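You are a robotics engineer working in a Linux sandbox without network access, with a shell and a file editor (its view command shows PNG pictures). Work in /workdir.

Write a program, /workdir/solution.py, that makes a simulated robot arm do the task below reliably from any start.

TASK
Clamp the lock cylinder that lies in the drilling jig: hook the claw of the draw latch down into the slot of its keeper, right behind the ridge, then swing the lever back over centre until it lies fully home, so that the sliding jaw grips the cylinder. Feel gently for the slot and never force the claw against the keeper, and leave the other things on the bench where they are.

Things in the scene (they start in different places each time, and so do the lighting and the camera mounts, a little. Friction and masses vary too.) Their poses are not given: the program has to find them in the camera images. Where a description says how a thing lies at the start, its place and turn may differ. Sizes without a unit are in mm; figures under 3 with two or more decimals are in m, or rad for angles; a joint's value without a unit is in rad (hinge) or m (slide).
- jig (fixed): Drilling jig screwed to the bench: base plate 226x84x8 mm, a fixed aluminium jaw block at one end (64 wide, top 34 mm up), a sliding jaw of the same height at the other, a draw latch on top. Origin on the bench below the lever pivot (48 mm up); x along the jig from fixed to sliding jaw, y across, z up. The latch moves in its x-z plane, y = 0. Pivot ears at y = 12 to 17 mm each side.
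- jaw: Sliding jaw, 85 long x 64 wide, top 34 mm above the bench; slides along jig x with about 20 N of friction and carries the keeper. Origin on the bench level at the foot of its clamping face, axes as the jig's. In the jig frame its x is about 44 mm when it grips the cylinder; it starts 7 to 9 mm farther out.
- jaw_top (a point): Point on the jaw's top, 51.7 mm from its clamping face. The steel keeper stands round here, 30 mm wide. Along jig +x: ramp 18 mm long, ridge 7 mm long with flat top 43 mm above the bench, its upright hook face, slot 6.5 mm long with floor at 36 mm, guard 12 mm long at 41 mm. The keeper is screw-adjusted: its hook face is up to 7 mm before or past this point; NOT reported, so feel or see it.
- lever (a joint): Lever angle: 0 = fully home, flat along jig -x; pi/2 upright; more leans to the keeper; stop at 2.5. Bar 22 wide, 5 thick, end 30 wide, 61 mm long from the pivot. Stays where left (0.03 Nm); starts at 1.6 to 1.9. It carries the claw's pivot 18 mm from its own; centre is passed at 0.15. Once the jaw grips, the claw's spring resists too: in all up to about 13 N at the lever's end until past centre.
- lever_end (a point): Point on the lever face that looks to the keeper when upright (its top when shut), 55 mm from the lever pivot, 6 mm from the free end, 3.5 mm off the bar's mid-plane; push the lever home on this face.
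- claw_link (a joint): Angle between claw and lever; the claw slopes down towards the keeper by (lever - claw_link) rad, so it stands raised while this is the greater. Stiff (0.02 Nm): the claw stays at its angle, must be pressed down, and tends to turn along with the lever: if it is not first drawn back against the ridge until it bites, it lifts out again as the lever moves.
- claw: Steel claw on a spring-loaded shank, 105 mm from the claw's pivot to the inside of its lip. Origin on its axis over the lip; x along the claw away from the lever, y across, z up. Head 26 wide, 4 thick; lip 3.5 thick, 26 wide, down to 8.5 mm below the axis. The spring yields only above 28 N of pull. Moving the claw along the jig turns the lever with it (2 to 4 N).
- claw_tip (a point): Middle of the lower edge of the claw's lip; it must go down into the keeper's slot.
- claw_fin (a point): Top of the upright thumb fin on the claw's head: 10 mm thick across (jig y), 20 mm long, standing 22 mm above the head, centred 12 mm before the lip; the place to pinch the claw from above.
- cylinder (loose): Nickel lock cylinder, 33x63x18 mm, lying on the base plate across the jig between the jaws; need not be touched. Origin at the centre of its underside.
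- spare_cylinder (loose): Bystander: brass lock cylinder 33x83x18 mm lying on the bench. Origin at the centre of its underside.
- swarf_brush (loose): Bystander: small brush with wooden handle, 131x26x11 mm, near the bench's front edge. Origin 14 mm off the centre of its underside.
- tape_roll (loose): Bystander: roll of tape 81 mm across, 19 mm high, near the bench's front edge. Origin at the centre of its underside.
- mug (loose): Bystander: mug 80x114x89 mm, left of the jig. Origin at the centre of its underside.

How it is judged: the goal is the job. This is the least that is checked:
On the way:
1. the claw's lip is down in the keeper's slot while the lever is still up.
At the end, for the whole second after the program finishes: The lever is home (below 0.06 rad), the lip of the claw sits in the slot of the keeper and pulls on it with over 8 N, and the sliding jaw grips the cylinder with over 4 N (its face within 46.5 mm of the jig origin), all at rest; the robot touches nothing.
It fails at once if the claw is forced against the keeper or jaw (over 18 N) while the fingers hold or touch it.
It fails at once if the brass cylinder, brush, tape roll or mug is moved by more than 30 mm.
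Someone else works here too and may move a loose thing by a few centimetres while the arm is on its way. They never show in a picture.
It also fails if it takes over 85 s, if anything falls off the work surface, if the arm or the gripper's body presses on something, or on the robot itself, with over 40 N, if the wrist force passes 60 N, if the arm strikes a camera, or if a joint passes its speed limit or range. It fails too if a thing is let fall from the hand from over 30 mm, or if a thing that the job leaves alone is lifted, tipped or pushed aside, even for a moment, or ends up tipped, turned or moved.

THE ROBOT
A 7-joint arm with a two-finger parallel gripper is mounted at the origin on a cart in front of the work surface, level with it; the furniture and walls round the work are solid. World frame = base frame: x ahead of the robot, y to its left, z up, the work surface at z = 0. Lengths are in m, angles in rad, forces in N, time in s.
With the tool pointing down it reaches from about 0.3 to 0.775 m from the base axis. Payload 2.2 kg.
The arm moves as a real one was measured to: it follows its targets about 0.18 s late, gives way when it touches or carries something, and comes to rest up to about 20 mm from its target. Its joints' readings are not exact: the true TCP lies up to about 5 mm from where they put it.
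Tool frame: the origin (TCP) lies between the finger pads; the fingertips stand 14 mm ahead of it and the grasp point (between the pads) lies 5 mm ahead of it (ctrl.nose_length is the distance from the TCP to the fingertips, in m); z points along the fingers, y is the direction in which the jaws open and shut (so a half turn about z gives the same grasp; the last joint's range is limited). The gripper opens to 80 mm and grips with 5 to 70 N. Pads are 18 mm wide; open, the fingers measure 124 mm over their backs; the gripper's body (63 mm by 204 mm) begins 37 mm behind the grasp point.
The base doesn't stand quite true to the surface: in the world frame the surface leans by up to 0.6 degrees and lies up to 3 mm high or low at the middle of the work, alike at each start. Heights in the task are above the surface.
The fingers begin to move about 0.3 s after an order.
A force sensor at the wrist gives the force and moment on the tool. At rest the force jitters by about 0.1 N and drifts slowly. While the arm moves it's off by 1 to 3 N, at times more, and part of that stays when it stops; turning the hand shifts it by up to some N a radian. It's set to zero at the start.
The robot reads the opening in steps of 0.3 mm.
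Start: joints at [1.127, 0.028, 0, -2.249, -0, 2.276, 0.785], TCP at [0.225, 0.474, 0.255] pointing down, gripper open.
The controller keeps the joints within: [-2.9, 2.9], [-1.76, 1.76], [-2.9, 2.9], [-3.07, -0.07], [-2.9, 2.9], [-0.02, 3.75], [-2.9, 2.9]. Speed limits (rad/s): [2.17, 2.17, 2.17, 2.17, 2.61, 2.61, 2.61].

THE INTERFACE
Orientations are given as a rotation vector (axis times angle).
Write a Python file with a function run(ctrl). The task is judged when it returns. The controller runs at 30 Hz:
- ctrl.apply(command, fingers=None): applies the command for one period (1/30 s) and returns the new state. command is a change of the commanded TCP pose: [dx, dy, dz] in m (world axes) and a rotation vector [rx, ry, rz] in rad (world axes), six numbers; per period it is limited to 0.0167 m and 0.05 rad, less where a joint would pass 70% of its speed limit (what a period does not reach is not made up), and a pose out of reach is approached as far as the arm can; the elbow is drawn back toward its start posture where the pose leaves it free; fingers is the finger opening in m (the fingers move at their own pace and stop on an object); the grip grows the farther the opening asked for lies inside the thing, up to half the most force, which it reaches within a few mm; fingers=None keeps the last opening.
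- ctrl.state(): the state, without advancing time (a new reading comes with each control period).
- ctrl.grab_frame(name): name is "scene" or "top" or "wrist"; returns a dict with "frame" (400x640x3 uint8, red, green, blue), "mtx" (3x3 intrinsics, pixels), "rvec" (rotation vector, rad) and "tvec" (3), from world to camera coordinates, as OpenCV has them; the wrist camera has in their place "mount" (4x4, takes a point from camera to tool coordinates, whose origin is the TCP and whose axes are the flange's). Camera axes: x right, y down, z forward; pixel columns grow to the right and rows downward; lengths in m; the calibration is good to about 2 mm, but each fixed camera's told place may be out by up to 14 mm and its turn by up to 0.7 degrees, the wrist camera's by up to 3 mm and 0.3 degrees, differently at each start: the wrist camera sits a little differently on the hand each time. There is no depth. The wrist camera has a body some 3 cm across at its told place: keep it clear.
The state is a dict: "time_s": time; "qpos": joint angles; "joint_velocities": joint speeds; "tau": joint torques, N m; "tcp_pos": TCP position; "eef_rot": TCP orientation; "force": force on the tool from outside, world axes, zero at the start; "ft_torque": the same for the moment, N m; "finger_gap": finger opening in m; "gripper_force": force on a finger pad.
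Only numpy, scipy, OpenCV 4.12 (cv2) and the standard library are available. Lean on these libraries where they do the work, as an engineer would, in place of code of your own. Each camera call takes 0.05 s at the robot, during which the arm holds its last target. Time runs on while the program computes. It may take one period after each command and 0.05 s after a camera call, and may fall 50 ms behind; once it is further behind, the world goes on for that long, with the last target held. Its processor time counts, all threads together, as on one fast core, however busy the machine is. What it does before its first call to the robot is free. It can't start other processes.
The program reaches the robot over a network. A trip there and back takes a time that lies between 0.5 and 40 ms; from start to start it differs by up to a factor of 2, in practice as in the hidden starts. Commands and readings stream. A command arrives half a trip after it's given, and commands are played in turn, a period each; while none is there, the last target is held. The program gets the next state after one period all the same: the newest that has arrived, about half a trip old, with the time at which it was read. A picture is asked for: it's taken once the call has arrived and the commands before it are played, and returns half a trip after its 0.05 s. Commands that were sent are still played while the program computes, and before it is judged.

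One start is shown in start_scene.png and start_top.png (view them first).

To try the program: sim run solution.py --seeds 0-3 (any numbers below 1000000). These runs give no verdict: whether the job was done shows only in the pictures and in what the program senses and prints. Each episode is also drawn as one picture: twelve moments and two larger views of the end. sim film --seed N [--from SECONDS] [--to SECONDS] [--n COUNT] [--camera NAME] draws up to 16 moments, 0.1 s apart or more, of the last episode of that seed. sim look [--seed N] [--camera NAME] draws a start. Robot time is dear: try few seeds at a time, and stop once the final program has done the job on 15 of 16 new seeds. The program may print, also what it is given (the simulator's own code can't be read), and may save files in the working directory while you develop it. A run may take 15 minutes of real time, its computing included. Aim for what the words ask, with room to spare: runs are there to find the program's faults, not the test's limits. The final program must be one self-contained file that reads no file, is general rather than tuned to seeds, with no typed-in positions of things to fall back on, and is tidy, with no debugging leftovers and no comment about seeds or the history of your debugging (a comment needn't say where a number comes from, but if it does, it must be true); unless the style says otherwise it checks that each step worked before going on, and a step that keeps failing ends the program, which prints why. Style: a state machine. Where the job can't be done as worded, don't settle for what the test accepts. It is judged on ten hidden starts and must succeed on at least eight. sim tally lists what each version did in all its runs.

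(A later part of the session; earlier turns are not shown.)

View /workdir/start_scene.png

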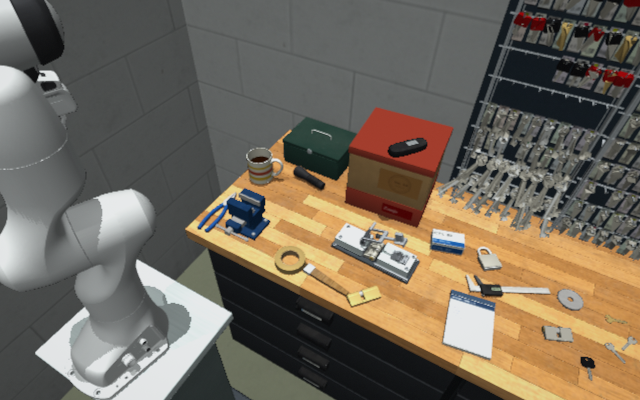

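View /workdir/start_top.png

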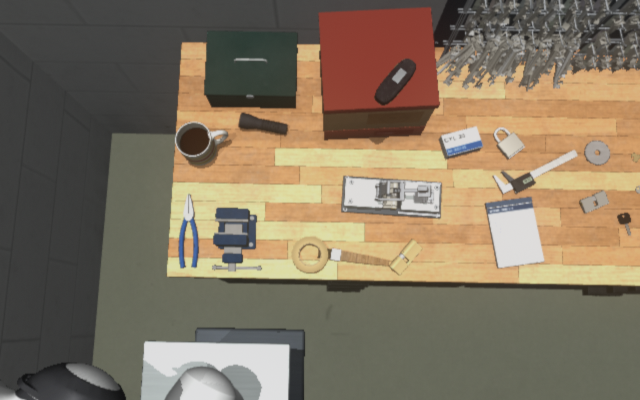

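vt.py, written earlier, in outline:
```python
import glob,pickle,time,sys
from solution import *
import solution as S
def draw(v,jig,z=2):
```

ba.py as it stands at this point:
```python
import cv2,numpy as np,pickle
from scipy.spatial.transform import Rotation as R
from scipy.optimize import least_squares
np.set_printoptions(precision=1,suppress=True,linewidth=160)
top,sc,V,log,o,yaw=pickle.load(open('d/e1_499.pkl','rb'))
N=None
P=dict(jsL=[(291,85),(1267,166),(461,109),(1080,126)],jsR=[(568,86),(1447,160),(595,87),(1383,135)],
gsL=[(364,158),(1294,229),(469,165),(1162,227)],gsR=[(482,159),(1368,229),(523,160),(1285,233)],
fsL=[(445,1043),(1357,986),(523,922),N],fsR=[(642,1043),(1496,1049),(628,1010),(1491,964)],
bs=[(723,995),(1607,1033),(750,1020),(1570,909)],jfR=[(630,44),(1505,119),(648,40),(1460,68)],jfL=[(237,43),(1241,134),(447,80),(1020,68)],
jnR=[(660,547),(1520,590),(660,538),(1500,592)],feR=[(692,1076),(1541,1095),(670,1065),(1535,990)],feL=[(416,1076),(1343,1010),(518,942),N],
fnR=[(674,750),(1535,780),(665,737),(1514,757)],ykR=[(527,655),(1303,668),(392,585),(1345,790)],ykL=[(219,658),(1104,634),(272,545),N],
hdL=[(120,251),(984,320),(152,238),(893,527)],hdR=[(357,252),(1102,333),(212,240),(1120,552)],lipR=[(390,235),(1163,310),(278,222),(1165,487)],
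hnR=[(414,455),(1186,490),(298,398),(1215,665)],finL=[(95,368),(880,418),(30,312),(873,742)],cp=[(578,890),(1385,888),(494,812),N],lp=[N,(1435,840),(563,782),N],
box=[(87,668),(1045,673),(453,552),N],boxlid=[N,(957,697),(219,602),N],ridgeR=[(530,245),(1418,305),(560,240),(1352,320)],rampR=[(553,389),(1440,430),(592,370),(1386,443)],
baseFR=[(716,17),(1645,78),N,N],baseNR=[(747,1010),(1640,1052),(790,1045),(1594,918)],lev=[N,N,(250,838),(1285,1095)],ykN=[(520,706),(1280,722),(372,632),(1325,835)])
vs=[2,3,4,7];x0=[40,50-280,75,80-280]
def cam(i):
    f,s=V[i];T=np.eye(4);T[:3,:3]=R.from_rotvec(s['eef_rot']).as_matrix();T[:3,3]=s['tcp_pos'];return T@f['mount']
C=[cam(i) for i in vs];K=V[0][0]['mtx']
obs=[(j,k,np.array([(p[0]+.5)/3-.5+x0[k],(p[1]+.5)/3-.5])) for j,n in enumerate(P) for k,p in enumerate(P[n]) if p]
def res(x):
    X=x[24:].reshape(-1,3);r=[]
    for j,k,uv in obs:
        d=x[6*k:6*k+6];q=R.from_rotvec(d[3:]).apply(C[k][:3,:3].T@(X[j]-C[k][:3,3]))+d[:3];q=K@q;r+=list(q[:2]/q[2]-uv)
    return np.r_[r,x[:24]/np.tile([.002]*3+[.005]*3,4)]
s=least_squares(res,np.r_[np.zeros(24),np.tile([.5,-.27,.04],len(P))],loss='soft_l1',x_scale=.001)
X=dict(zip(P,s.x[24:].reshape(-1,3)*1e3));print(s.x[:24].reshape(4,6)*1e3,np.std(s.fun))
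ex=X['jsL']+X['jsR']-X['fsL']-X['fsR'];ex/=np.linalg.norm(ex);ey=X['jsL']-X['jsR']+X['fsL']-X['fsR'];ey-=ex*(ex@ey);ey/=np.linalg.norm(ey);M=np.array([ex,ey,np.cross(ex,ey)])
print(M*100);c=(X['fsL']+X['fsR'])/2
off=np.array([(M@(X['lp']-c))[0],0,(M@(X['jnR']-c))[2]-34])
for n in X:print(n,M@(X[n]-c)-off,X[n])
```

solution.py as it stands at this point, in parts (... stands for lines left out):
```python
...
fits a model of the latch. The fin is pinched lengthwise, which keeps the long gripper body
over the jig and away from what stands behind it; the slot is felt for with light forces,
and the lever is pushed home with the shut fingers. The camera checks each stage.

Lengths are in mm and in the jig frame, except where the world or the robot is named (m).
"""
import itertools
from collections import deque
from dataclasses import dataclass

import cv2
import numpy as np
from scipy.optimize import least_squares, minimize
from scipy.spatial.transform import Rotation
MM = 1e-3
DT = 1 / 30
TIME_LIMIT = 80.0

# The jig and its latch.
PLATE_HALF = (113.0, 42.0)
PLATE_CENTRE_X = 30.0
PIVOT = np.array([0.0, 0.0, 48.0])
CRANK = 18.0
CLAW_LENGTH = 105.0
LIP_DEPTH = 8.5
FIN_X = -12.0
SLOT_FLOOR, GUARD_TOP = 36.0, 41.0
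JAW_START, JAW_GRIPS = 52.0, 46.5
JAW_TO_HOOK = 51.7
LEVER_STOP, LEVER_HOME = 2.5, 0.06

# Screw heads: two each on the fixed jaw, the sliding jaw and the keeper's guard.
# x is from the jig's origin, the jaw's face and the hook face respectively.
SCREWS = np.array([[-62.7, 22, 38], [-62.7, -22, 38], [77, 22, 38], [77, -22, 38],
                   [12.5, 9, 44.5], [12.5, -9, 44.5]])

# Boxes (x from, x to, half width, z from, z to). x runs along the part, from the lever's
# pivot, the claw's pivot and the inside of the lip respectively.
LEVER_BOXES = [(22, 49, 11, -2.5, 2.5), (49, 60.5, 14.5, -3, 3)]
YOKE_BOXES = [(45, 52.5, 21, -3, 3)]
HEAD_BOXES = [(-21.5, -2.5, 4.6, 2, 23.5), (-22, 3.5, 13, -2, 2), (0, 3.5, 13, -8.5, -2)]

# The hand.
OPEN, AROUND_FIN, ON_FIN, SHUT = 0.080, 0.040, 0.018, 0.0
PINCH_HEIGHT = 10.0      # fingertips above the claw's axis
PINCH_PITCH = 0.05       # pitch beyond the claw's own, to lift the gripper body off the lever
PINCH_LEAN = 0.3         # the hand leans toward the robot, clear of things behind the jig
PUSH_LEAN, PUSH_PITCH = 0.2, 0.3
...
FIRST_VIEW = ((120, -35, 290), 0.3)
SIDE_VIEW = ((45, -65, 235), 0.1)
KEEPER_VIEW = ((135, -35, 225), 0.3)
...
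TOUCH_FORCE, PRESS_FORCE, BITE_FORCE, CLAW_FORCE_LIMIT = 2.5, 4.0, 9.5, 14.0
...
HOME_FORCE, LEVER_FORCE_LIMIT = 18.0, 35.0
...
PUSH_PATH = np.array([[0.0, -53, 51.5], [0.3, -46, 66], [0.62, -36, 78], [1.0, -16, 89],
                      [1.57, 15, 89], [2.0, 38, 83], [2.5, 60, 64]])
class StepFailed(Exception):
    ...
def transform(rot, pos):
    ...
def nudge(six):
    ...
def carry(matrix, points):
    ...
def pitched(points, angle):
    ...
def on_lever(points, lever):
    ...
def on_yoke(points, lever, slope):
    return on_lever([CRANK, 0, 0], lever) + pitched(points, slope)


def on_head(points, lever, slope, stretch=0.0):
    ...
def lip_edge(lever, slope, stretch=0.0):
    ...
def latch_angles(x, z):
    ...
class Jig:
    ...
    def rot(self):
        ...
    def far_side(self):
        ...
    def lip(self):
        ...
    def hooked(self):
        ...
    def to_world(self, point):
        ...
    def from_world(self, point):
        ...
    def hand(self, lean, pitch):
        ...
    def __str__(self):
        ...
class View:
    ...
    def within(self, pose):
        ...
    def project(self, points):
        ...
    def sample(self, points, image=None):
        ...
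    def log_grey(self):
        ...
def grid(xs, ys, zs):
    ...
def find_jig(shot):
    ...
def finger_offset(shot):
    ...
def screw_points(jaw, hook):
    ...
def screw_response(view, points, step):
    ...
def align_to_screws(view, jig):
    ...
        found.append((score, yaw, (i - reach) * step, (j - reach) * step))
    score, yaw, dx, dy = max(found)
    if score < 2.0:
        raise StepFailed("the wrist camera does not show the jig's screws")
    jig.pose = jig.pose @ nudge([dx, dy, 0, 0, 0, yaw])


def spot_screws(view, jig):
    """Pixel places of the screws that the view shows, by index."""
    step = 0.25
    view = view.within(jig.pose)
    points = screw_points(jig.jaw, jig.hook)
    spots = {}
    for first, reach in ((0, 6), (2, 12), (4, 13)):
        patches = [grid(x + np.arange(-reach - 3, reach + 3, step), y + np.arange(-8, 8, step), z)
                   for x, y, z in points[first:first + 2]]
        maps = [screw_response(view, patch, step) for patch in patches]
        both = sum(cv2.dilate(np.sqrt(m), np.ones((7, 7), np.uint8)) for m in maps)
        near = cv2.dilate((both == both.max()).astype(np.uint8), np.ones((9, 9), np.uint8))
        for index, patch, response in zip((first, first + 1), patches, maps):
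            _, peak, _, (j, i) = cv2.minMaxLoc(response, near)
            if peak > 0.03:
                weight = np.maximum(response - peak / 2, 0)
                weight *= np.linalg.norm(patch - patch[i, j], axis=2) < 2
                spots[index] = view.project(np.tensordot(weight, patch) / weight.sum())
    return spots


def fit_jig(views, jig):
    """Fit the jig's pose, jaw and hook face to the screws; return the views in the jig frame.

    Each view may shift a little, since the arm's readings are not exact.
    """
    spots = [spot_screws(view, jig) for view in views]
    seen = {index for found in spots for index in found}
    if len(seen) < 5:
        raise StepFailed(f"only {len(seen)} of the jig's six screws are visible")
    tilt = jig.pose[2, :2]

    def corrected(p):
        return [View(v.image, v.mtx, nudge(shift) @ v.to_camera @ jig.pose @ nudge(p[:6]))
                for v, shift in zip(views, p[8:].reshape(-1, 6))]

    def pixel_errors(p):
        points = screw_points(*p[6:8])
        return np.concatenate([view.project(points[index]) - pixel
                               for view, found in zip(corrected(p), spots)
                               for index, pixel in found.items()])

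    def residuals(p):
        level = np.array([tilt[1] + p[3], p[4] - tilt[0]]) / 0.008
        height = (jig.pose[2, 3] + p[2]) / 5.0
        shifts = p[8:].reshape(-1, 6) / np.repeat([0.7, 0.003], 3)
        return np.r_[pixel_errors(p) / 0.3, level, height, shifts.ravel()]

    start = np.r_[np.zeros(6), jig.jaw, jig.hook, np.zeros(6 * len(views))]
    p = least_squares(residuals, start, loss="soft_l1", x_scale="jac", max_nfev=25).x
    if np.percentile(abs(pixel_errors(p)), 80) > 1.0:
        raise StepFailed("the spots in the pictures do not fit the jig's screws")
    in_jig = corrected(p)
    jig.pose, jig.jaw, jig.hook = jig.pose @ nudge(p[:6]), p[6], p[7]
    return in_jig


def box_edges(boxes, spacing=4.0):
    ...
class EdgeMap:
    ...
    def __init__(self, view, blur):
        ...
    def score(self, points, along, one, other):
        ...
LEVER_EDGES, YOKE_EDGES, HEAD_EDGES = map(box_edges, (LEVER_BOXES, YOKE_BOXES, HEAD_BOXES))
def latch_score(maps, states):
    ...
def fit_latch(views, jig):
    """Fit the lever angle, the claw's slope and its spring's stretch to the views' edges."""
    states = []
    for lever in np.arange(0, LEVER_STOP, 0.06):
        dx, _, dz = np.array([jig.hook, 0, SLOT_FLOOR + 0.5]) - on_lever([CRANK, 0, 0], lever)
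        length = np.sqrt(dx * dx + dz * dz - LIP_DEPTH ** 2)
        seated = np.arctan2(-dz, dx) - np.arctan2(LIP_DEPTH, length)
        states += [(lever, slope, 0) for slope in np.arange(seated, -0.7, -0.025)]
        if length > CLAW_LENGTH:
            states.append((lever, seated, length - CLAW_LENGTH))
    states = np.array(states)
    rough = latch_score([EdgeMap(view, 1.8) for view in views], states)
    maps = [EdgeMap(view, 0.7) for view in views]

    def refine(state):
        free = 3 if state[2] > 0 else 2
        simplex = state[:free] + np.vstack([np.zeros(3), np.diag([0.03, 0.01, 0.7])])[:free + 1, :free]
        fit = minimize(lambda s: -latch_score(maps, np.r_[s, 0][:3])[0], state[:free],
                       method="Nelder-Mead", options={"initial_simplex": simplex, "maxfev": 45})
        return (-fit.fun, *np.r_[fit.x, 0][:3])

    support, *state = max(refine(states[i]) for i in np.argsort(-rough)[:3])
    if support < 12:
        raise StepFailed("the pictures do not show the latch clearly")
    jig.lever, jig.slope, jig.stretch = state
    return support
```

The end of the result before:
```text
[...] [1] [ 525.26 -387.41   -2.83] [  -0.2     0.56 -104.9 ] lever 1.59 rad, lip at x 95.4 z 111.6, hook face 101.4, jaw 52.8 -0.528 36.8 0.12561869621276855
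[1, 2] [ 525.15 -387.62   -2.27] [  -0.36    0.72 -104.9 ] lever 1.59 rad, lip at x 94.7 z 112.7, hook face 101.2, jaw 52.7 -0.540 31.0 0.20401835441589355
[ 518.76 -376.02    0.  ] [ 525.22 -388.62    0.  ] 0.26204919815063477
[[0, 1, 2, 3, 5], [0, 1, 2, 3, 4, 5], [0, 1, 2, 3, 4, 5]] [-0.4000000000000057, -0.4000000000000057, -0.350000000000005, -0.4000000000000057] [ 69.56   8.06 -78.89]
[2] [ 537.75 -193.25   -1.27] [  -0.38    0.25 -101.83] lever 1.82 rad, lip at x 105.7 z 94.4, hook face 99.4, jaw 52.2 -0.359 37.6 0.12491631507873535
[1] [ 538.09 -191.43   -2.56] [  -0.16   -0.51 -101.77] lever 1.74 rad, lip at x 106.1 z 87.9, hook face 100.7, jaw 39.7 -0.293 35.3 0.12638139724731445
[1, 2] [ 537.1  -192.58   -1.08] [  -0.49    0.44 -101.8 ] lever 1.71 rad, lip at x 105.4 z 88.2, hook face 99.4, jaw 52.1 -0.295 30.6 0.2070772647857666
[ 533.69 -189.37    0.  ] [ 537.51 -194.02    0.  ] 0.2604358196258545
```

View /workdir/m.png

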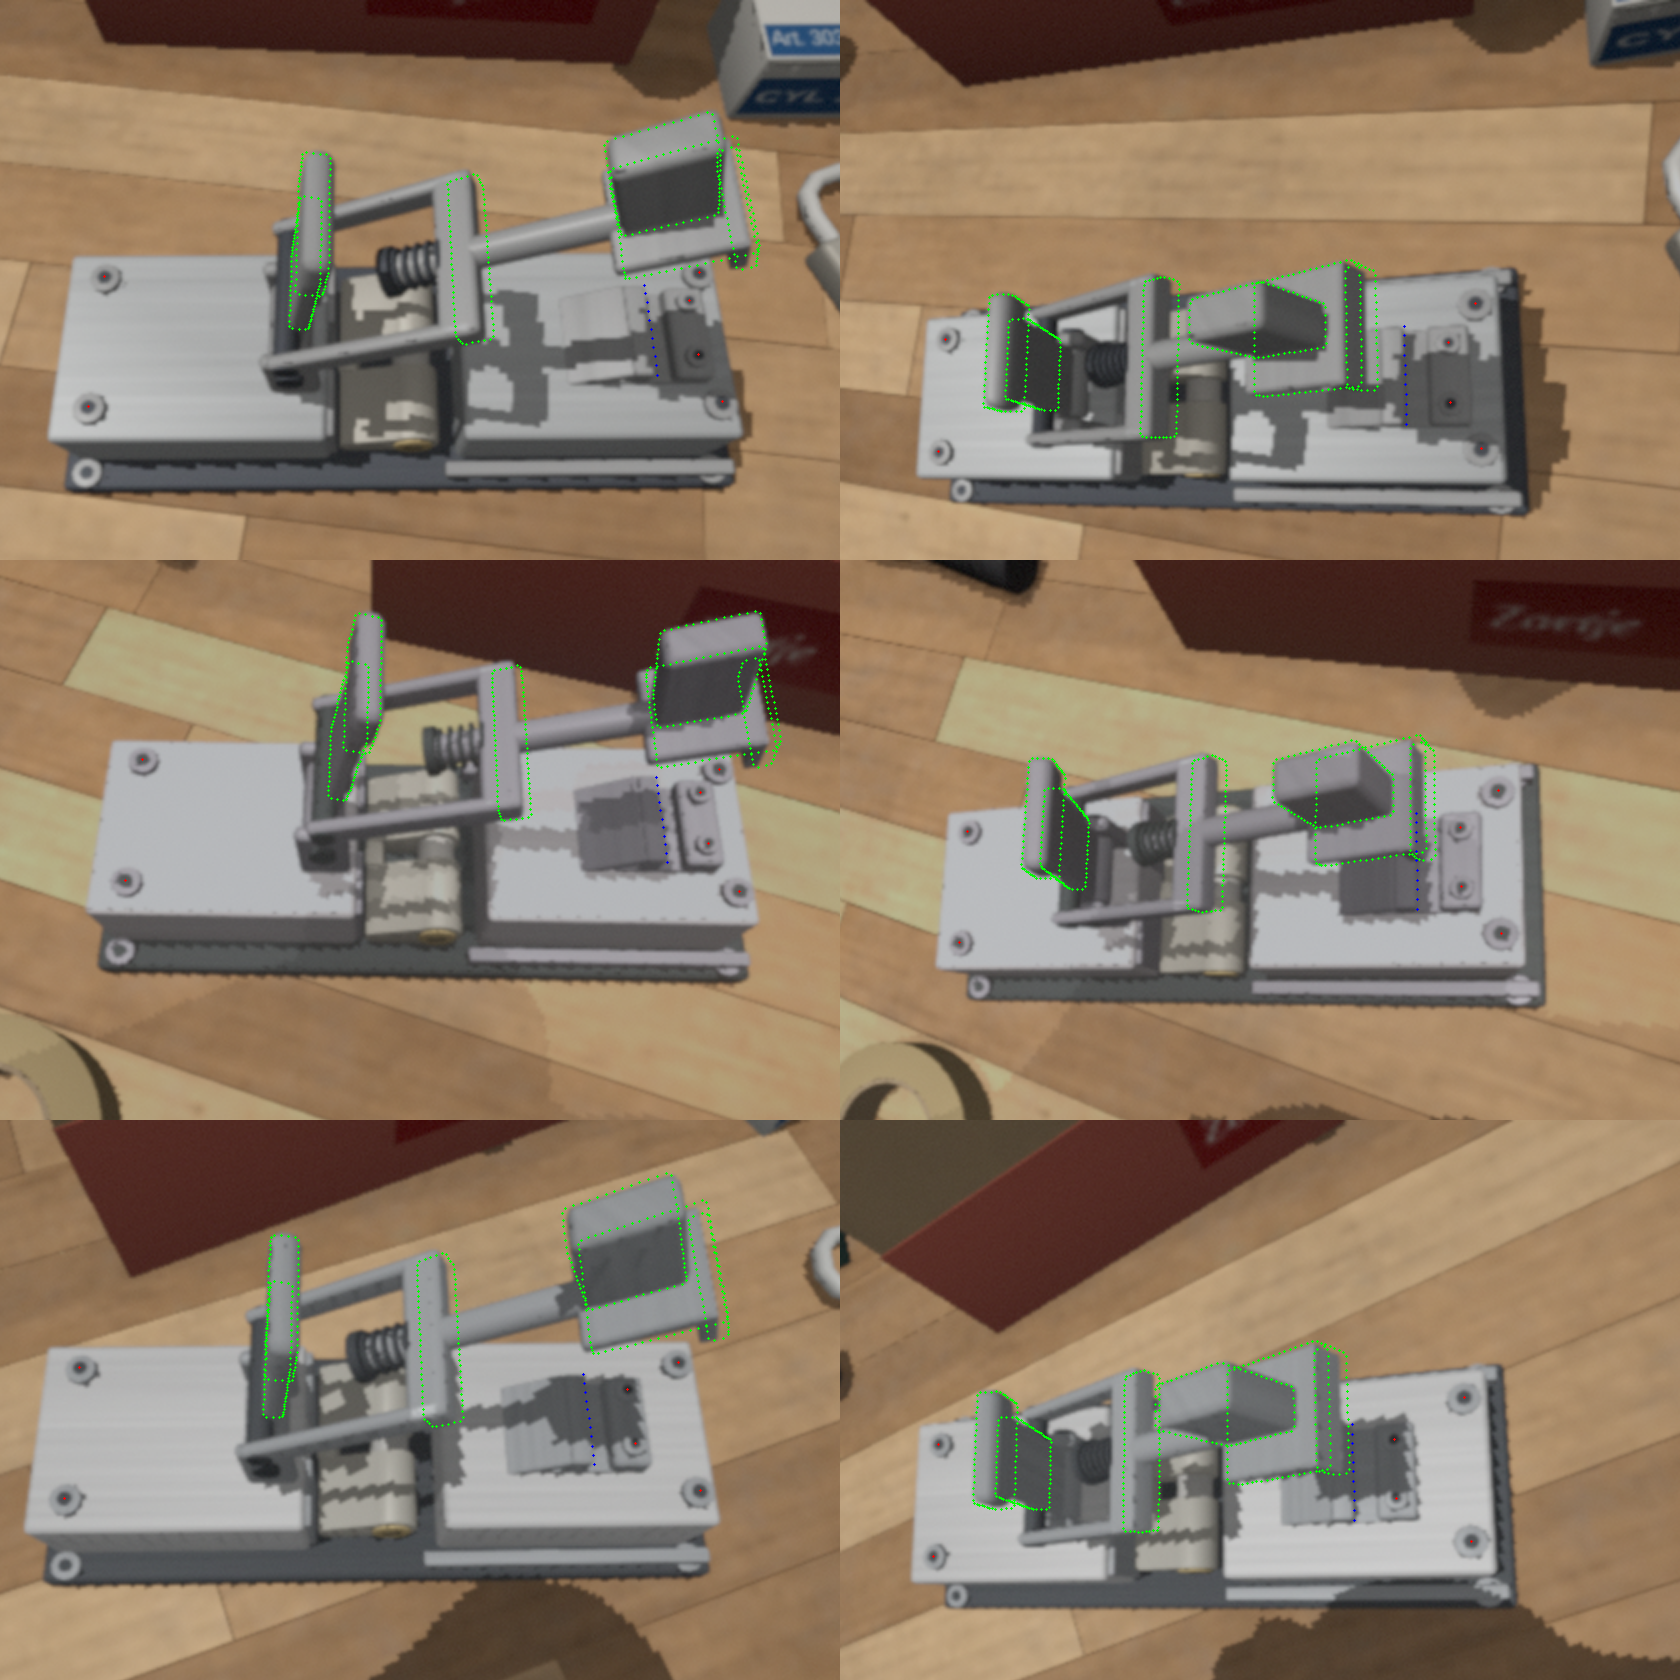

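```bash
cd /workdir; cat > mf.py <<'E'
from vt import *
D=[]
for n in sorted(glob.glob('d/e2*'))+['e1']:
    if n=='e1':
        top,_,V,*_=pickle.load(open('d/e1_499.pkl','rb'));vs=[mk(*V[i]) for i in(3,2,4,7)];ref=vs[0]
    else:
        top,w0,V,log,o,yaw=pickle.load(open(n,'rb'));vs=[mk(*v) for v in V[:3]];ref=vs[2]
    jig=find_jig(top);align_to_screws(ref,jig);fit_jig([ref],jig);w=fit_jig(vs,jig);fit_latch(w,jig);print(jig,jig.slope)
    D.append((jig,w))
def edges(b,ref):
    e=box_edges([ref],2.0).copy();c=lambda b:(np.array([b[0]+b[1],0,b[3]+b[4]])/2,np.array([b[1]-b[0],2*b[2],b[4]-b[3]]))
    (c0,s0),(c1,s1)=c(ref),c(b);e[0]=(e[0]-c0)/s0*s1+c1;return e
REF=LEVER_BOXES+YOKE_BOXES+HEAD_BOXES
import functools;box_edges=functools.lru_cache(None)(lambda b,s,f=box_edges:f(list(b),s));_b=box_edges;box_edges=lambda b,s:_b(tuple(b),s)
def sc(x,i):
    B=x[:30].reshape(6,5);lev,sl=x[31+2*i:33+2*i];t=0;C=on_lever([18,0,x[30]],lev)
    for k in range(6):
        e=edges(B[k],REF[k]);a=lev+np.pi if k<2 else sl
        p=on_lever(e[0],lev) if k<2 else C+pitched(e[0]+[105*(k>2),0,0],sl)
        d=[pitched(q,a)[None] for q in e[1:]];t+=sum(m.score(p[None],*d)[0] for m in M[i])
    return t
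x=np.r_[np.ravel(REF),1.5,np.ravel([(j.lever,j.slope) for j,_ in D])].astype(float);x[10:12]-=1
for blur,st in((1.5,1),(1.,.5),(.7,.25),(.7,.12)):
    M=[[EdgeMap(v,blur) for v in w] for _,w in D]
    for it in range(4):
        for k in list(range(31,len(x)))+list(range(31)):
            if k in(0,18,21,22,23,24,25,26,27,28,29):continue
            I=range(len(D)) if k<31 else[(k-31)//2];h=st*(1 if k<31 else .015 if (k-31)%2==0 else .008)
            v=[]
            for d in(-1,0,1):
                y=x.copy();y[k]+=d*h;v.append(sum(sc(y,i) for i in I))
            x[k]+=h*(np.argmax(v)-1)
    print(sum(sc(x,i) for i in range(len(D))),x[:30].reshape(6,5),x[30],x[31:],sep='\n')
E
OMP_NUM_THREADS=1 python3 mf.py
```

```text
lever 1.65 rad, lip at x 99.5 z 104.3, hook face 108.8, jaw 52.6 -0.4531144746593633
lever 1.65 rad, lip at x 103.9 z 90.3, hook face 105.4, jaw 52.1 -0.3142317973395551
lever 1.75 rad, lip at x 99.7 z 108.1, hook face 97.1, jaw 53.3 -0.4945272502843809
lever 1.60 rad, lip at x 94.9 z 112.6, hook face 101.3, jaw 52.8 -0.5395742413539759
lever 1.72 rad, lip at x 105.5 z 88.4, hook face 100.4, jaw 52.7 -0.2968699992072985
lever 1.44 rad, lip at x 100.3 z 89.0, hook face 101.9, jaw 48.4 -0.3021541564790208
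1372.6993846639655
[[ 22.   47.   12.   -2.5   4.5]
 [ 50.   60.5  12.5  -3.    2. ]
 [ 44.   51.5  21.    1.    4. ]
 [-18.5  -0.5   4.6   2.   22.5]
 [-22.    3.5  13.   -2.    2. ]
 [  0.    3.5  13.   -8.5  -2. ]]
0.5
[ 1.65 -0.45  1.69 -0.31  1.72 -0.51  1.61 -0.53  1.73 -0.28  1.44 -0.3 ]
1550.4867510716354
[[ 22.   47.   11.5  -3.    5. ]
 [ 50.5  61.   10.5  -3.    1.5]
 [ 44.   52.   21.    2.5   4. ]
 [-19.   -0.5   4.6   2.   22.5]
 [-22.    3.5  13.   -2.    2. ]
 [  0.    3.5  13.   -8.5  -2. ]]
0.5
[ 1.66 -0.45  1.69 -0.31  1.72 -0.51  1.61 -0.53  1.74 -0.28  1.47 -0.31]
1639.0743528322687
[[ 22.    47.    11.75  -2.75   5.  ]
 [ 50.75  61.25   9.5   -2.75   1.25]
 [ 44.    52.25  21.     2.75   4.25]
 [-19.25  -0.5    4.6    2.    22.75]
 [-22.     3.5   13.    -2.     2.  ]
 [  0.     3.5   13.    -8.5   -2.  ]]
0.5
[ 1.66 -0.45  1.7  -0.31  1.71 -0.5   1.61 -0.53  1.74 -0.28  1.47 -0.3 ]
1644.495205738258
[[ 22.    47.12  11.63  -2.75   5.  ]
 [ 51.23  61.37   9.14  -2.75   1.25]
 [ 44.12  52.25  21.12   2.75   4.37]
 [-19.25  -0.5    4.48   2.    22.87]
 [-21.88   3.5   13.    -2.     2.  ]
 [  0.     3.5   13.    -8.5   -2.  ]]
0.5
[ 1.66 -0.45  1.7  -0.31  1.7  -0.5   1.61 -0.53  1.74 -0.28  1.47 -0.3 ]
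```

```bash
cd /workdir; python3 - <<'E'
s=open('mf.py').read()
s=s.replace("vs=[mk(*V[i]) for i in(3,2,4,7)];ref=vs[0]","vs=[mk(*V[i]) for i in(3,2,4,7)];ref=vs[1]")
s=s[:s.index("x=np.r_[np.ravel(REF)")]+'''
REF=[(22,49,10.7,-2.3,2.3),(49,60.5,14.5,-3,3),(44,52,21,-3.5,3.5),(-19.8,-.7,4.6,2,23.5),(-22,3.3,12.8,-1.8,1.8),(0,3.3,12.8,-8.3,-2)]
M=[[EdgeMap(v,.8) for v in w] for _,w in D]
def best(x):
    t=0
    for i in range(len(D)):
        def f(s):
            y=x.copy();y[31+2*i:33+2*i]=s;return -sc(y,i)
        s0=x[31+2*i:33+2*i]
        r=min((minimize(f,s0+[d,0],method='Nelder-Mead',options=dict(initial_simplex=s0+[d,0]+np.array([[0,0],[.03,0],[0,.015]]),maxfev=30)) for d in(0,.07)),key=lambda r:r.fun)
        x[31+2*i:33+2*i]=r.x;t-=r.fun
    return t
x=np.r_[np.ravel(REF),1.5,np.ravel([(j.lever,j.slope) for j,_ in D])].astype(float)
res=[]
for c in(0,1,1.5,2,2.5,3,4):
    x[30]=c;res.append((best(x),x.copy()));print(c,res[-1][0],x[31:])
x=max(res,key=lambda r:r[0])[1]
for k in range(1,30):
    v=[];ds=np.arange(-2.5,2.6,.5)
    for d in ds:
        y=x.copy();y[k]+=d;v.append(sum(sc(y,i) for i in range(len(D))))
    print(k//5,k%5,x[k],x[k]+ds[np.argmax(v)],np.round(np.array(v)-v[5]))
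pickle.dump((x,D),open('d/mf.pkl','wb'))
'''
open('mf.py','w').write(s)
E
OMP_NUM_THREADS=1 python3 mf.py
```

```text
lever 1.65 rad, lip at x 99.5 z 104.3, hook face 108.8, jaw 52.6 -0.4531144746593633
lever 1.65 rad, lip at x 103.9 z 90.3, hook face 105.4, jaw 52.1 -0.3142317973395551
lever 1.75 rad, lip at x 99.7 z 108.1, hook face 97.1, jaw 53.3 -0.4945272502843809
lever 1.60 rad, lip at x 94.9 z 112.6, hook face 101.3, jaw 52.8 -0.5395742413539759
lever 1.72 rad, lip at x 105.5 z 88.4, hook face 100.4, jaw 52.7 -0.2968699992072985
lever 1.52 rad, lip at x 101.7 z 89.9, hook face 103.7, jaw 49.9 -0.30989306802008576
0 1512.5268023064816 [ 1.65 -0.45  1.68 -0.31  1.65 -0.5   1.6  -0.53  1.74 -0.29  1.54 -0.31]
1 1508.711187561877 [ 1.75 -0.46  1.71 -0.31  1.74 -0.49  1.61 -0.52  1.84 -0.31  1.6  -0.31]
1.5 1605.4393191740821 [ 1.75 -0.45  1.78 -0.32  1.75 -0.49  1.71 -0.53  1.84 -0.3   1.62 -0.31]
2 1664.0464192467466 [ 1.76 -0.45  1.78 -0.31  1.75 -0.49  1.71 -0.53  1.85 -0.29  1.66 -0.31]
2.5 1664.0890620273256 [ 1.76 -0.44  1.79 -0.31  1.76 -0.48  1.71 -0.52  1.86 -0.28  1.69 -0.31]
3 1620.8869916052663 [ 1.78 -0.44  1.8  -0.3   1.76 -0.47  1.72 -0.52  1.89 -0.28  1.72 -0.31]
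4 1474.461761336311 [ 1.79 -0.43  1.86 -0.3   1.84 -0.48  1.72 -0.51  1.92 -0.27  1.74 -0.31]
0 1 49.0 48.0 [-3. -1. -0.  0.  0.  0. -1. -1. -2. -3. -3.]
0 2 10.7 9.7 [-14.   5.  20.  25.  17.   0. -22. -41. -54. -62. -67.]
0 3 -2.3 -3.8 [ -9.   3.   6.   6.   3.   0.  -5. -14. -27. -39. -46.]
0 4 2.3 1.7999999999999998 [ -31.  -20.   -8.    2.    5.    0.  -14.  -39.  -71.  -98. -110.]
1 0 49.0 51.5 [-15. -13.  -9.  -6.  -3.   0.   4.   9.  13.  18.  22.]
1 1 60.5 60.5 [-11.  -9.  -8.  -4.  -1.   0.  -2.  -5. -12. -22. -35.]
1 2 14.5 14.5 [-48. -40. -28. -12.  -0.   0. -12. -33. -55. -72. -83.]
1 3 -3.0 -2.0 [-89. -84. -73. -55. -28.   0.  18.  23.  17.   3. -12.]
1 4 3.0 3.0 [ -57.  -45.  -29.  -12.   -1.    0.  -11.  -36.  -69.  -99. -118.]
2 0 44.0 44.0 [-123.  -97.  -61.  -23.   -1.    0.  -23.  -63. -105. -137. -155.]
2 1 52.0 52.0 [ -39.  -25.  -12.   -5.   -2.    0.   -7.  -31.  -75. -125. -163.]
2 2 21.0 21.5 [-70. -62. -52. -37. -18.   0.   7.  -5. -32. -63. -93.]
2 3 -3.5 -3.0 [-77. -62. -45. -28. -12.   0.   4.  -0.  -9. -15. -16.]
2 4 3.5 4.5 [-99. -89. -73. -51. -25.   0.  18.  21.   6. -23. -60.]
3 0 -19.8 -19.3 [-110. -107. -101.  -79.  -38.    0.   11.    2.  -13.  -37.  -61.]
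3 1 -0.7 -0.19999999999999996 [-134. -119.  -95.  -60.  -24.    0.    1.  -29.  -75. -112. -129.]
3 2 4.6 4.6 [-213. -183. -129.  -60.   -7.    0.  -44. -110. -168. -210. -243.]
3 3 2.0 2.0 [-55. -42. -28. -12.  -1.   0. -11. -30. -50. -66. -79.]
3 4 23.5 23.0 [-37. -21.  -7.   2.   4.   0. -14. -35. -54. -67. -73.]
4 0 -22.0 -22.0 [-75. -71. -59. -36. -11.   0.  -6. -19. -35. -49. -57.]
4 1 3.3 3.3 [-72. -62. -47. -27. -10.   0.  -4. -23. -49. -66. -73.]
4 2 12.8 12.3 [ -77.  -40.   -8.   14.   17.    0.  -39.  -85. -124. -152. -173.]
4 3 -1.8 0.7 [-78. -69. -53. -35. -16.   0.  13.  22.  28.  34.  36.]
4 4 1.8 1.3 [-37. -25. -13.  -1.   4.   0. -12. -27. -38. -46. -52.]
5 0 0.0 2.5 [-33. -30. -25. -17.  -7.   0.   3.   4.  11.  25.  35.]
5 1 3.3 3.3 [-107. -105.  -94.  -66.  -28.    0.   -2.  -35.  -84. -120. -136.]
5 2 12.8 13.3 [-39. -34. -29. -23. -13.   0.   3.  -9. -30. -48. -58.]
5 3 -8.3 -8.3 [-49. -36. -22.  -8.  -0.   0.  -8. -19. -31. -41. -51.]
5 4 -2.0 0.5 [10.  9.  7.  4.  1.  0.  1.  2.  6. 10. 14.]
```

```bash
cd /workdir; python3 - <<'E'
s=open('solution.py').read()
s=s.replace("CRANK = 18.0\n","CRANK = np.array([18.0, 0.0, 2.2])   # the claw's pivot, along the lever and toward its underside\n").replace("on_lever([CRANK, 0, 0], lever)","on_lever(CRANK, lever)")
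s=s.replace("FIN_X = -12.0","FIN_X = -10.0            # the fin's middle, from the inside of the lip")
s=s.replace("[(22, 49, 11, -2.5, 2.5), (49, 60.5, 14.5, -3, 3)]","[(22, 49, 10.5, -2.3, 2.3), (50, 60.5, 14.5, -2.7, 2.7)]")
s=s.replace("[(45, 52.5, 21, -3, 3)]","[(44, 52, 21.3, -3.5, 4)]")
s=s.replace("[(-21.5, -2.5, 4.6, 2, 23.5), (-22, 3.5, 13, -2, 2), (0, 3.5, 13, -8.5, -2)]","[(-19.5, -0.5, 4.6, 2, 23.3), (-22, 3.3, 12.6, -1.6, 1.6), (0, 3.3, 13, -8.3, -2)]")
a=s.index("def spot_screws");b=s.index("def fit_jig")
s=s[:a]+'''def spot_screws(views, jig):
    """Per view, the pixel places of the screws that it shows, by index."""
    step = 0.25
    views = [view.within(jig.pose) for view in views]
    points = screw_points(jig.jaw, jig.hook)
    spots = [{} for _ in views]
    for pair, reach in (((0, 1), 9), ((2, 3), 15), ((4, 5), 16)):
        window = grid(np.arange(-reach, reach, step), np.arange(-8, 8, step), 0.0)
        maps = {(k, index): screw_response(view, points[index] + window, step)
                for k, view in enumerate(views) for index in pair}
        votes = sum(cv2.dilate(np.minimum(m, 0.1), np.ones((11, 11), np.uint8))
                    for m in maps.values())
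        near = cv2.dilate((votes == votes.max()).astype(np.uint8), np.ones((13, 13), np.uint8))
        for (k, index), response in maps.items():
            _, peak, _, (j, i) = cv2.minMaxLoc(response, near)
            if peak > 0.03:
                weight = np.maximum(response - peak / 2, 0)
                weight *= np.linalg.norm(window - window[i, j], axis=2) < 2
                offset = np.tensordot(weight, window) / weight.sum()
                spots[k][index] = views[k].project(points[index] + offset)
    return spots


'''+s[b:]
s=s.replace("spots = [spot_screws(view, jig) for view in views]","spots = spot_screws(views, jig)")
s+='''

# ---------------------------------------------------------------- motion

class Arm:
    """Drives the fingertips along a reference (world, m), with feedback against arm friction."""

    LAG = 6                                   # periods by which the arm follows its targets
    GAIN = np.repeat([0.8, 0.4], 3)
    INTEGRAL_GAIN = np.repeat([3.0, 1.5], 3)
    MAX_ERROR = np.repeat([0.01, 0.05], 3)

    def __init__(self, ctrl):
        self.ctrl = ctrl
        self.state = ctrl.state()
        self.nose = np.array([0, 0, ctrl.nose_length])
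        self.camera_offset = 0.0
        self.sent = (self.tip, self.rot)
        self.trail = deque([self.sent] * self.LAG, self.LAG)
        self.trim = np.zeros(6)
        self.forces = deque([self.state["force"]], 10)
        self.force_zero = np.zeros(3)

    @property
    def rot(self):
        return Rotation.from_rotvec(self.state["eef_rot"])

    @property
    def tip(self):
        return self.state["tcp_pos"] + self.rot.apply(self.nose)

    @property
    def goal(self):
        return self.trail[-1]

    @property
    def force(self):
        return np.mean(list(self.forces)[-3:], axis=0) - self.force_zero

    def zero_force(self):
        self.force_zero = np.mean(self.forces, axis=0)

    def error(self, pose):
        return np.r_[pose[0] - self.tip, (pose[1] * self.rot.inv()).as_rotvec()]

    def step(self, tip, rot, fingers=None, yielding=()):
        """One period toward a pose; no position feedback along the yielding directions."""
        error = np.clip(self.error(self.trail[0]), -self.MAX_ERROR, self.MAX_ERROR)
        for direction in yielding:
            error[:3] -= direction * (direction @ error[:3])
        self.trail.append((tip, rot))
        self.trim += self.INTEGRAL_GAIN * error * DT
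        offset = self.trim + self.GAIN * error
        tip, rot = tip + offset[:3], Rotation.from_rotvec(offset[3:]) * rot
        shift = (tip - rot.apply(self.nose)) - (self.sent[0] - self.sent[1].apply(self.nose))
        turn = (rot * self.sent[1].inv()).as_rotvec()
        self.sent = (tip, rot)
        self.state = self.ctrl.apply(np.r_[shift, turn], fingers)
        self.forces.append(self.state["force"])

    def stay(self):
        """Take the present place as the goal, without a jump in the command."""
        self.trim[:3] = self.sent[0] - self.tip
        self.trail.extend([(self.tip, self.goal[1])] * self.LAG)

    def follow(self, path, seconds, fingers=None, until=None):
        """Run smoothly along path(0..1); return whether `until` cut the run short."""
        for u in np.linspace(0, 1, max(2, round(seconds / DT)) + 1)[1:]:
            self.step(*path(u * u * (3 - 2 * u)), fingers)
            if until and until():
                return True
        return False

    def move(self, tip, rot=None, speed=0.1, fingers=None, until=None, bulge=0.0):
        """Go straight to a pose, or by an arc that bulges out so far at its middle."""
        start, start_rot = self.goal
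        turn = np.zeros(3) if rot is None else (rot * start_rot.inv()).as_rotvec()
        seconds = max(np.linalg.norm(tip - start) / speed, np.linalg.norm(turn) / 0.35, 0.3)
        return self.follow(lambda u: (start + u * (tip - start) + 4 * u * (1 - u) * bulge,
                                      Rotation.from_rotvec(u * turn) * start_rot),
                           seconds, fingers, until)

    def hold(self, seconds, fingers=None, until=None):
        pose = self.goal
        return self.follow(lambda _: pose, seconds, fingers, until)

    def settle(self, tolerance=0.0015):
        """Wait until the hand rests at its goal."""
        recent = deque(maxlen=6)

        def at_rest():
            recent.append(self.error(self.goal)[:3])
            return (len(recent) == recent.maxlen and np.ptp(recent, axis=0).max() < 0.0007
                    and np.linalg.norm(recent[-1]) < tolerance)

        if not self.hold(2.0, until=at_rest) and np.linalg.norm(recent[-1]) > 4 * tolerance:
            raise StepFailed("the arm does not reach its goal")

    def snap(self):
        """A wrist picture for points in the world, taken with the command held still."""
        for _ in range(8):
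            self.state = self.ctrl.apply(np.zeros(6))
        shot = self.ctrl.grab_frame("wrist")
        self.state = self.ctrl.state()
        camera = transform(self.rot, self.state["tcp_pos"]) @ shot["mount"]
        camera[:3, 3] = camera[:3, 3] / MM - self.rot.apply([0, finger_offset(shot), 0])
        return View(shot["frame"], shot["mtx"], np.linalg.inv(camera))


# ---------------------------------------------------------------- the job

class Job:
    """The state machine. Each state does one step, checks it and returns the next state."""

    MAX_TRIES = 3

    def __init__(self, ctrl):
        self.ctrl = ctrl
        self.arm = Arm(ctrl)
        self.jig = None
        self.camera_on_hand = ctrl.grab_frame("wrist")["mount"][:3, 3]
        self.overreach = 5.0      # how far past the hook face the lip is set down

    def run(self):
        state, tries = self.find, Counter()
        while state:
            name = state.__name__
            tries[name] += 1
            if tries[name] > self.MAX_TRIES * (3 if state == self.inspect else 1):
                return self.give_up(f"'{name}' keeps failing")
            if self.arm.state["time_s"] > TIME_LIMIT:
                return self.give_up("out of time")
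            try:
                state = state()
            except StepFailed as failure:
                print(f"{name}: {failure}")
                if state not in (self.find, self.approach, self.inspect):
                    self.back_off()
                    state = self.inspect
        print("done: the lever is home and the jaw grips the cylinder")

    def give_up(self, why):
        print(f"stopped: {why}")

    # ---- helpers

    @property
    def tip(self):
        return self.jig.from_world(self.arm.tip)

    @property
    def force(self):
        return self.jig.rot.inv().apply(self.arm.force)

    def view_pose(self, view):
        (x, y, z), pitch = view
        rot = self.jig.hand(PINCH_LEAN, pitch)
        camera = self.jig.to_world([x, y * self.jig.far_side, z])
        return camera + rot.apply(self.arm.nose - self.camera_on_hand), rot

    def look_from(self, view):
        self.arm.move(*self.view_pose(view), speed=0.12, fingers=OPEN)
        self.arm.settle(0.005)
        return self.arm.snap()

    def pinch_pose(self, lever, slope, above=0.0):
        """The hand's pose on the fin, or backed off from there along the fingers."""
        rot = self.jig.hand(PINCH_LEAN, slope + PINCH_PITCH)
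        tip = self.jig.to_world(on_head([FIN_X, 0, PINCH_HEIGHT], lever, slope))
        return tip - rot.apply([0, 0, above * MM]), rot

    def pressing_over(self, limit):
        return lambda: np.linalg.norm(self.arm.force) > limit

    def withdraw(self, distance):
        """Back the hand off along its fingers."""
        tip, rot = self.arm.goal
        self.arm.move(tip - rot.apply([0, 0, distance * MM]), speed=0.06)

    def back_off(self):
        """Let go of the fin, if it is held, and rise clear of the latch."""
        self.arm.stay()
        if ON_FIN / 2 < self.arm.state["finger_gap"] < AROUND_FIN:
            self.arm.hold(0.8, AROUND_FIN)
        self.withdraw(max(35.0, 125 - self.tip[2]))

    def press(self, back, down, done, seconds):
        """Comply with the held claw so that it bears back and down with these forces."""
        arm = self.arm
        along, _, up = self.jig.rot.as_matrix().T
        for _ in range(round(seconds / DT)):
            force = self.force
            if np.linalg.norm(force) > CLAW_FORCE_LIMIT:
                raise StepFailed("too much force on the claw")
            rise = np.clip(4.0 * (force[2] - down), -12, 20)
            advance = np.clip(3.0 * (force[0] - back), -7, 15)
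            if force[2] < down / 2:
                advance = max(advance, 0)
            tip, rot = arm.goal
            arm.step(tip + (advance * along + rise * up) * MM * DT, rot, yielding=(along, up))
            if done():
                return True
        return False

    # ---- states

    def find(self):
        self.jig = find_jig(self.ctrl.grab_frame("top"))
        return self.approach

    def approach(self):
        tip, rot = self.view_pose(FIRST_VIEW)
        far = np.linalg.norm(tip - self.arm.tip)
        self.arm.move(tip, rot, speed=0.22, bulge=far * np.array([0.1, 0, 0.05]))
        self.arm.settle(0.005)
        view = self.arm.snap()
        align_to_screws(view, self.jig)
        fit_jig([view], self.jig)
        return self.inspect

    def inspect(self):
        jig = self.jig
        views = [self.look_from(SIDE_VIEW), self.look_from(KEEPER_VIEW)]
        fit_latch(fit_jig(views, jig), jig)
        print(f"{self.arm.state['time_s']:.1f} s: {jig}")
        if not jig.hooked:
            if jig.lever < 0.9:
                return self.give_up("the lever is down but the claw is not in the slot")
            return self.pinch
        if jig.lever > LEVER_HOME:
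            return self.shut_lever
        if jig.jaw > JAW_GRIPS:
            return self.give_up("the lever is home but the jaw has not closed")
        return None

    def pinch(self):
        arm, jig = self.arm, self.jig
        arm.move(*self.pinch_pose(jig.lever, jig.slope, above=38), fingers=AROUND_FIN)
        arm.settle()
        arm.zero_force()
        if arm.move(*self.pinch_pose(jig.lever, jig.slope), speed=0.025, until=self.pressing_over(7)):
            raise StepFailed("the fingers met something on the way to the fin")
        arm.settle()
        arm.hold(1.0, ON_FIN)
        if not ON_FIN + 0.0005 < arm.state["finger_gap"] < ON_FIN + 0.006:
            raise StepFailed("the fin is not between the fingers")
        return self.set_down

    def set_down(self):
        """Bring the lip over the guard, just past the slot, and lower it until it touches."""
        arm, jig = self.arm, self.jig
        x = jig.hook + self.overreach
        start, over = np.array([jig.lever, jig.slope]), latch_angles(x, GUARD_TOP + 10)
        if arm.follow(lambda u: self.pinch_pose(*(start + u * (over - start))), 2.5,
                      until=self.pressing_over(10)):
            raise StepFailed("the claw met something on the way to the keeper")
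        arm.settle()
        arm.zero_force()
        under = latch_angles(x, SLOT_FLOOR - 6)
        if not arm.follow(lambda u: self.pinch_pose(*(over + u * (under - over))), 4.0,
                          until=lambda: self.force[2] > TOUCH_FORCE):
            raise StepFailed("the lip did not touch the keeper")
        return self.draw_back

    def draw_back(self):
        """Slide the lip back until it drops into the slot and bites on the hook face."""
        jig = self.jig
        self.arm.stay()
        seated_x = self.jig.from_world(self.pinch_pose(*latch_angles(jig.hook, SLOT_FLOOR))[0])[0]
        recent = deque(maxlen=15)

        def overshot():
            return self.tip[0] < seated_x - 7

        def bites():
            recent.append(self.tip)
            return (len(recent) == recent.maxlen and np.ptp(recent, axis=0).max() < 0.6
                    and self.force[0] > BITE_FORCE - 1.5 and self.force[2] > PRESS_FORCE - 1.2)

        if not self.press(BITE_FORCE, PRESS_FORCE, lambda: bites() or overshot(), 8.0):
            raise StepFailed("the lip did not come to rest against the hook face")
        if overshot():
            self.overreach += 3.0
            self.arm.stay()
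            self.withdraw(18)
            raise StepFailed("the lip missed the slot")
        return self.let_go

    def let_go(self):
        """Ease off, so that the hand does not jump, and leave the claw as it lies."""
        self.press(3.0, 2.0, lambda: self.force[0] < 4.5, 1.5)
        self.back_off()
        return self.inspect

    def shut_lever(self):
        """Push the lever's end along its arc with the shut fingers, and press it home."""
        arm, jig = self.arm, self.jig
        rot = jig.hand(PUSH_LEAN, PUSH_PITCH)

        def on_arc(lever):
            x, z = (np.interp(lever, PUSH_PATH[:, 0], column) for column in PUSH_PATH.T[1:])
            return np.array([x, 0, z])

        entry = on_arc(jig.lever) + pitched([0, 0, 10], min(jig.lever, np.pi / 2))
        arm.move(jig.to_world([entry[0], 0, 128]), rot, fingers=SHUT)
        arm.hold(1.5, until=lambda: arm.state["finger_gap"] < 0.002)
        arm.settle(0.003)
        arm.zero_force()
        if arm.move(jig.to_world(entry), speed=0.04, until=self.pressing_over(8)):
            raise StepFailed("the fingers met something on the way to the lever")
        arm.settle(0.003)
        arm.move(jig.to_world(on_arc(jig.lever)), speed=0.02)
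        if arm.follow(lambda u: (jig.to_world(on_arc(jig.lever * (1 - u))), rot),
                      1.0 + 2.5 * jig.lever, until=self.pressing_over(LEVER_FORCE_LIMIT)):
            raise StepFailed("the lever resists too much")
        home = on_arc(0)

        def is_home():
            force = self.force[2]
            return force > LEVER_FORCE_LIMIT or (force > HOME_FORCE and self.tip[2] < home[2] + 6)

        below = jig.to_world(home - (0, 0, 10))
        if not (arm.move(below, speed=0.008, until=is_home) or arm.hold(1.0, until=is_home)):
            raise StepFailed("the lever's stop was not felt")
        self.back_off()
        return self.inspect


def run(ctrl):
    Job(ctrl).run()
'''
s=s.replace("from collections import deque","from collections import Counter, deque")
s=s.replace("        self.camera_offset = 0.0\n","")
open('solution.py','w').write(s)
E
cat > dbg_tail.py <<'E'

import pickle as _pk
_L=dict(log=[],fits=[],snaps=[],marks=[]);_J=[]
_step=Arm.step
def _s(self,*a,**k):
    _step(self,*a,**k);j=_J[0].jig;st=self.state
    _L['log'].append(np.r_[st['time_s'],j.from_world(self.goal[0]),j.from_world(self.tip),j.rot.inv().apply(self.force),st['finger_gap']*1e3,st['gripper_force'],j.from_world(self.sent[0]),self.error(self.goal)[3:]*1e3,st['qpos'],j.rot.inv().apply(st['ft_torque'])])
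Arm.step=_s
_fl=fit_latch
def fit_latch(v,jig):
    import copy
    try: r=_fl(v,jig);print('  support %.1f slope %.3f stretch %.1f'%(r or 0,jig.slope,jig.stretch),jig.pose[:3,3].round(1),(jig.rot.as_rotvec()*57.3).round(2))
    finally: _L['fits'].append(([(x.image,x.mtx,x.to_camera) for x in v],dict(copy.deepcopy(jig.__dict__))))
_sn=Arm.snap
def _snap(self):
    v=_sn(self);_L['snaps'].append((v.image,v.mtx,v.to_camera,self.state));return v
Arm.snap=_snap
import functools
def _wrap(f):
    @functools.wraps(f)
    def g(self):
        _L['marks'].append((self.arm.state['time_s'],f.__name__));return f(self)
    return g
for _n in 'find approach inspect pinch set_down draw_back let_go shut_lever back_off'.split(): setattr(Job,_n,_wrap(getattr(Job,_n)))
def run(ctrl):
    j=Job(ctrl);_J.append(j)
    try: j.run()
    finally:
        n='/workdir/d/r_%d_%d.pkl'%(round(j.jig.pose[0,3],-1),round(-j.jig.pose[1,3],-1));print(n,' '.join('%s@%.1f'%(b,a) for a,b in _L['marks']));_pk.dump(_L,open(n,'wb'))
E
cat > show.py <<'E'
from vt import *
L=pickle.load(open(sys.argv[1],'rb'));np.set_printoptions(precision=1,suppress=True,linewidth=200)
if len(sys.argv)>2:
  a,b,k=float(sys.argv[2]),float(sys.argv[3]),int(sys.argv[4]);M=list(L['marks'])
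  for l in [l for l in L['log'] if a<=l[0]<=b][::k]:
    while M and M[0][0]<l[0]: print(M.pop(0))
    print('%.2f'%l[0],'goal',l[1:4],'tip',l[4:7],'F',l[7:10],'g',l[10:12],'cmd',l[12:15],'rot',l[15:18].round(0))
rows=[np.hstack([draw(View(*v),Jig(**j))[60:660,240:1080] for v in vs]) for vs,j in L['fits']]
cv2.imwrite('m.png',np.vstack(rows[:4]))
E
cat solution.py dbg_tail.py > dbg.py; sim run dbg.py --seeds 4
```

```text
seed 4: ran (84.91 s, 1.99 s of it while the program computed)
  peaks (forces smoothed over 0.04 s; joint_speed as a share of its limit): {'wrist_N': 15.66, 'joint_speed': 0.53}
  printed:
      support 39.6 slope -0.321 stretch 0.0 [ 510.5 -251.6   -4.4] [ -0.2    0.28 -73.33]
    11.7 s: lever 1.80 rad, lip at x 104.2 z 91.1, hook face 106.0, jaw 52.9
    draw_back: too much force on the claw
      support 40.6 slope 0.160 stretch 0.0 [ 510.2 -252.4   -3.9] [ -0.84   0.79 -73.35]
    36.7 s: lever 1.92 rad, lip at x 106.4 z 40.6, hook face 105.3, jaw 52.0
    draw_back: the lip missed the slot
      support 45.7 slope 0.028 stretch 0.0 [ 510.3 -252.3   -4. ] [ -0.68   0.66 -73.34]
    60.7 s: lever 1.58 rad, lip at x 102.6 z 54.6, hook face 105.5, jaw 52.2
    draw_back: too much force on the claw
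      support 44.6 slope 0.116 stretch 0.0 [ 510.2 -252.3   -4.1] [ -0.78   0.74 -73.34]
    83.2 s: lever 2.12 rad, lip at x 110.9 z 43.9, hook face 105.3, jaw 52.2
    stopped: 'pinch' keeps failing
    /workdir/d/r_510_250.pkl find@0.0 approach@0.0 inspect@6.6 pinch@11.7 set_down@18.1 draw_back@24.6 back_off@30.2 inspect@32.1 pinch@36.7 set_down@43.9 draw_back@48.6 back_off@54.4 inspect@56.1 pinch@60.7 set_down@66.2 draw_back@70.9 back_off@76.5 inspect@78.4
seed 4 drawn, picture: /workdir/pics/film_8_4.png
1 run
```

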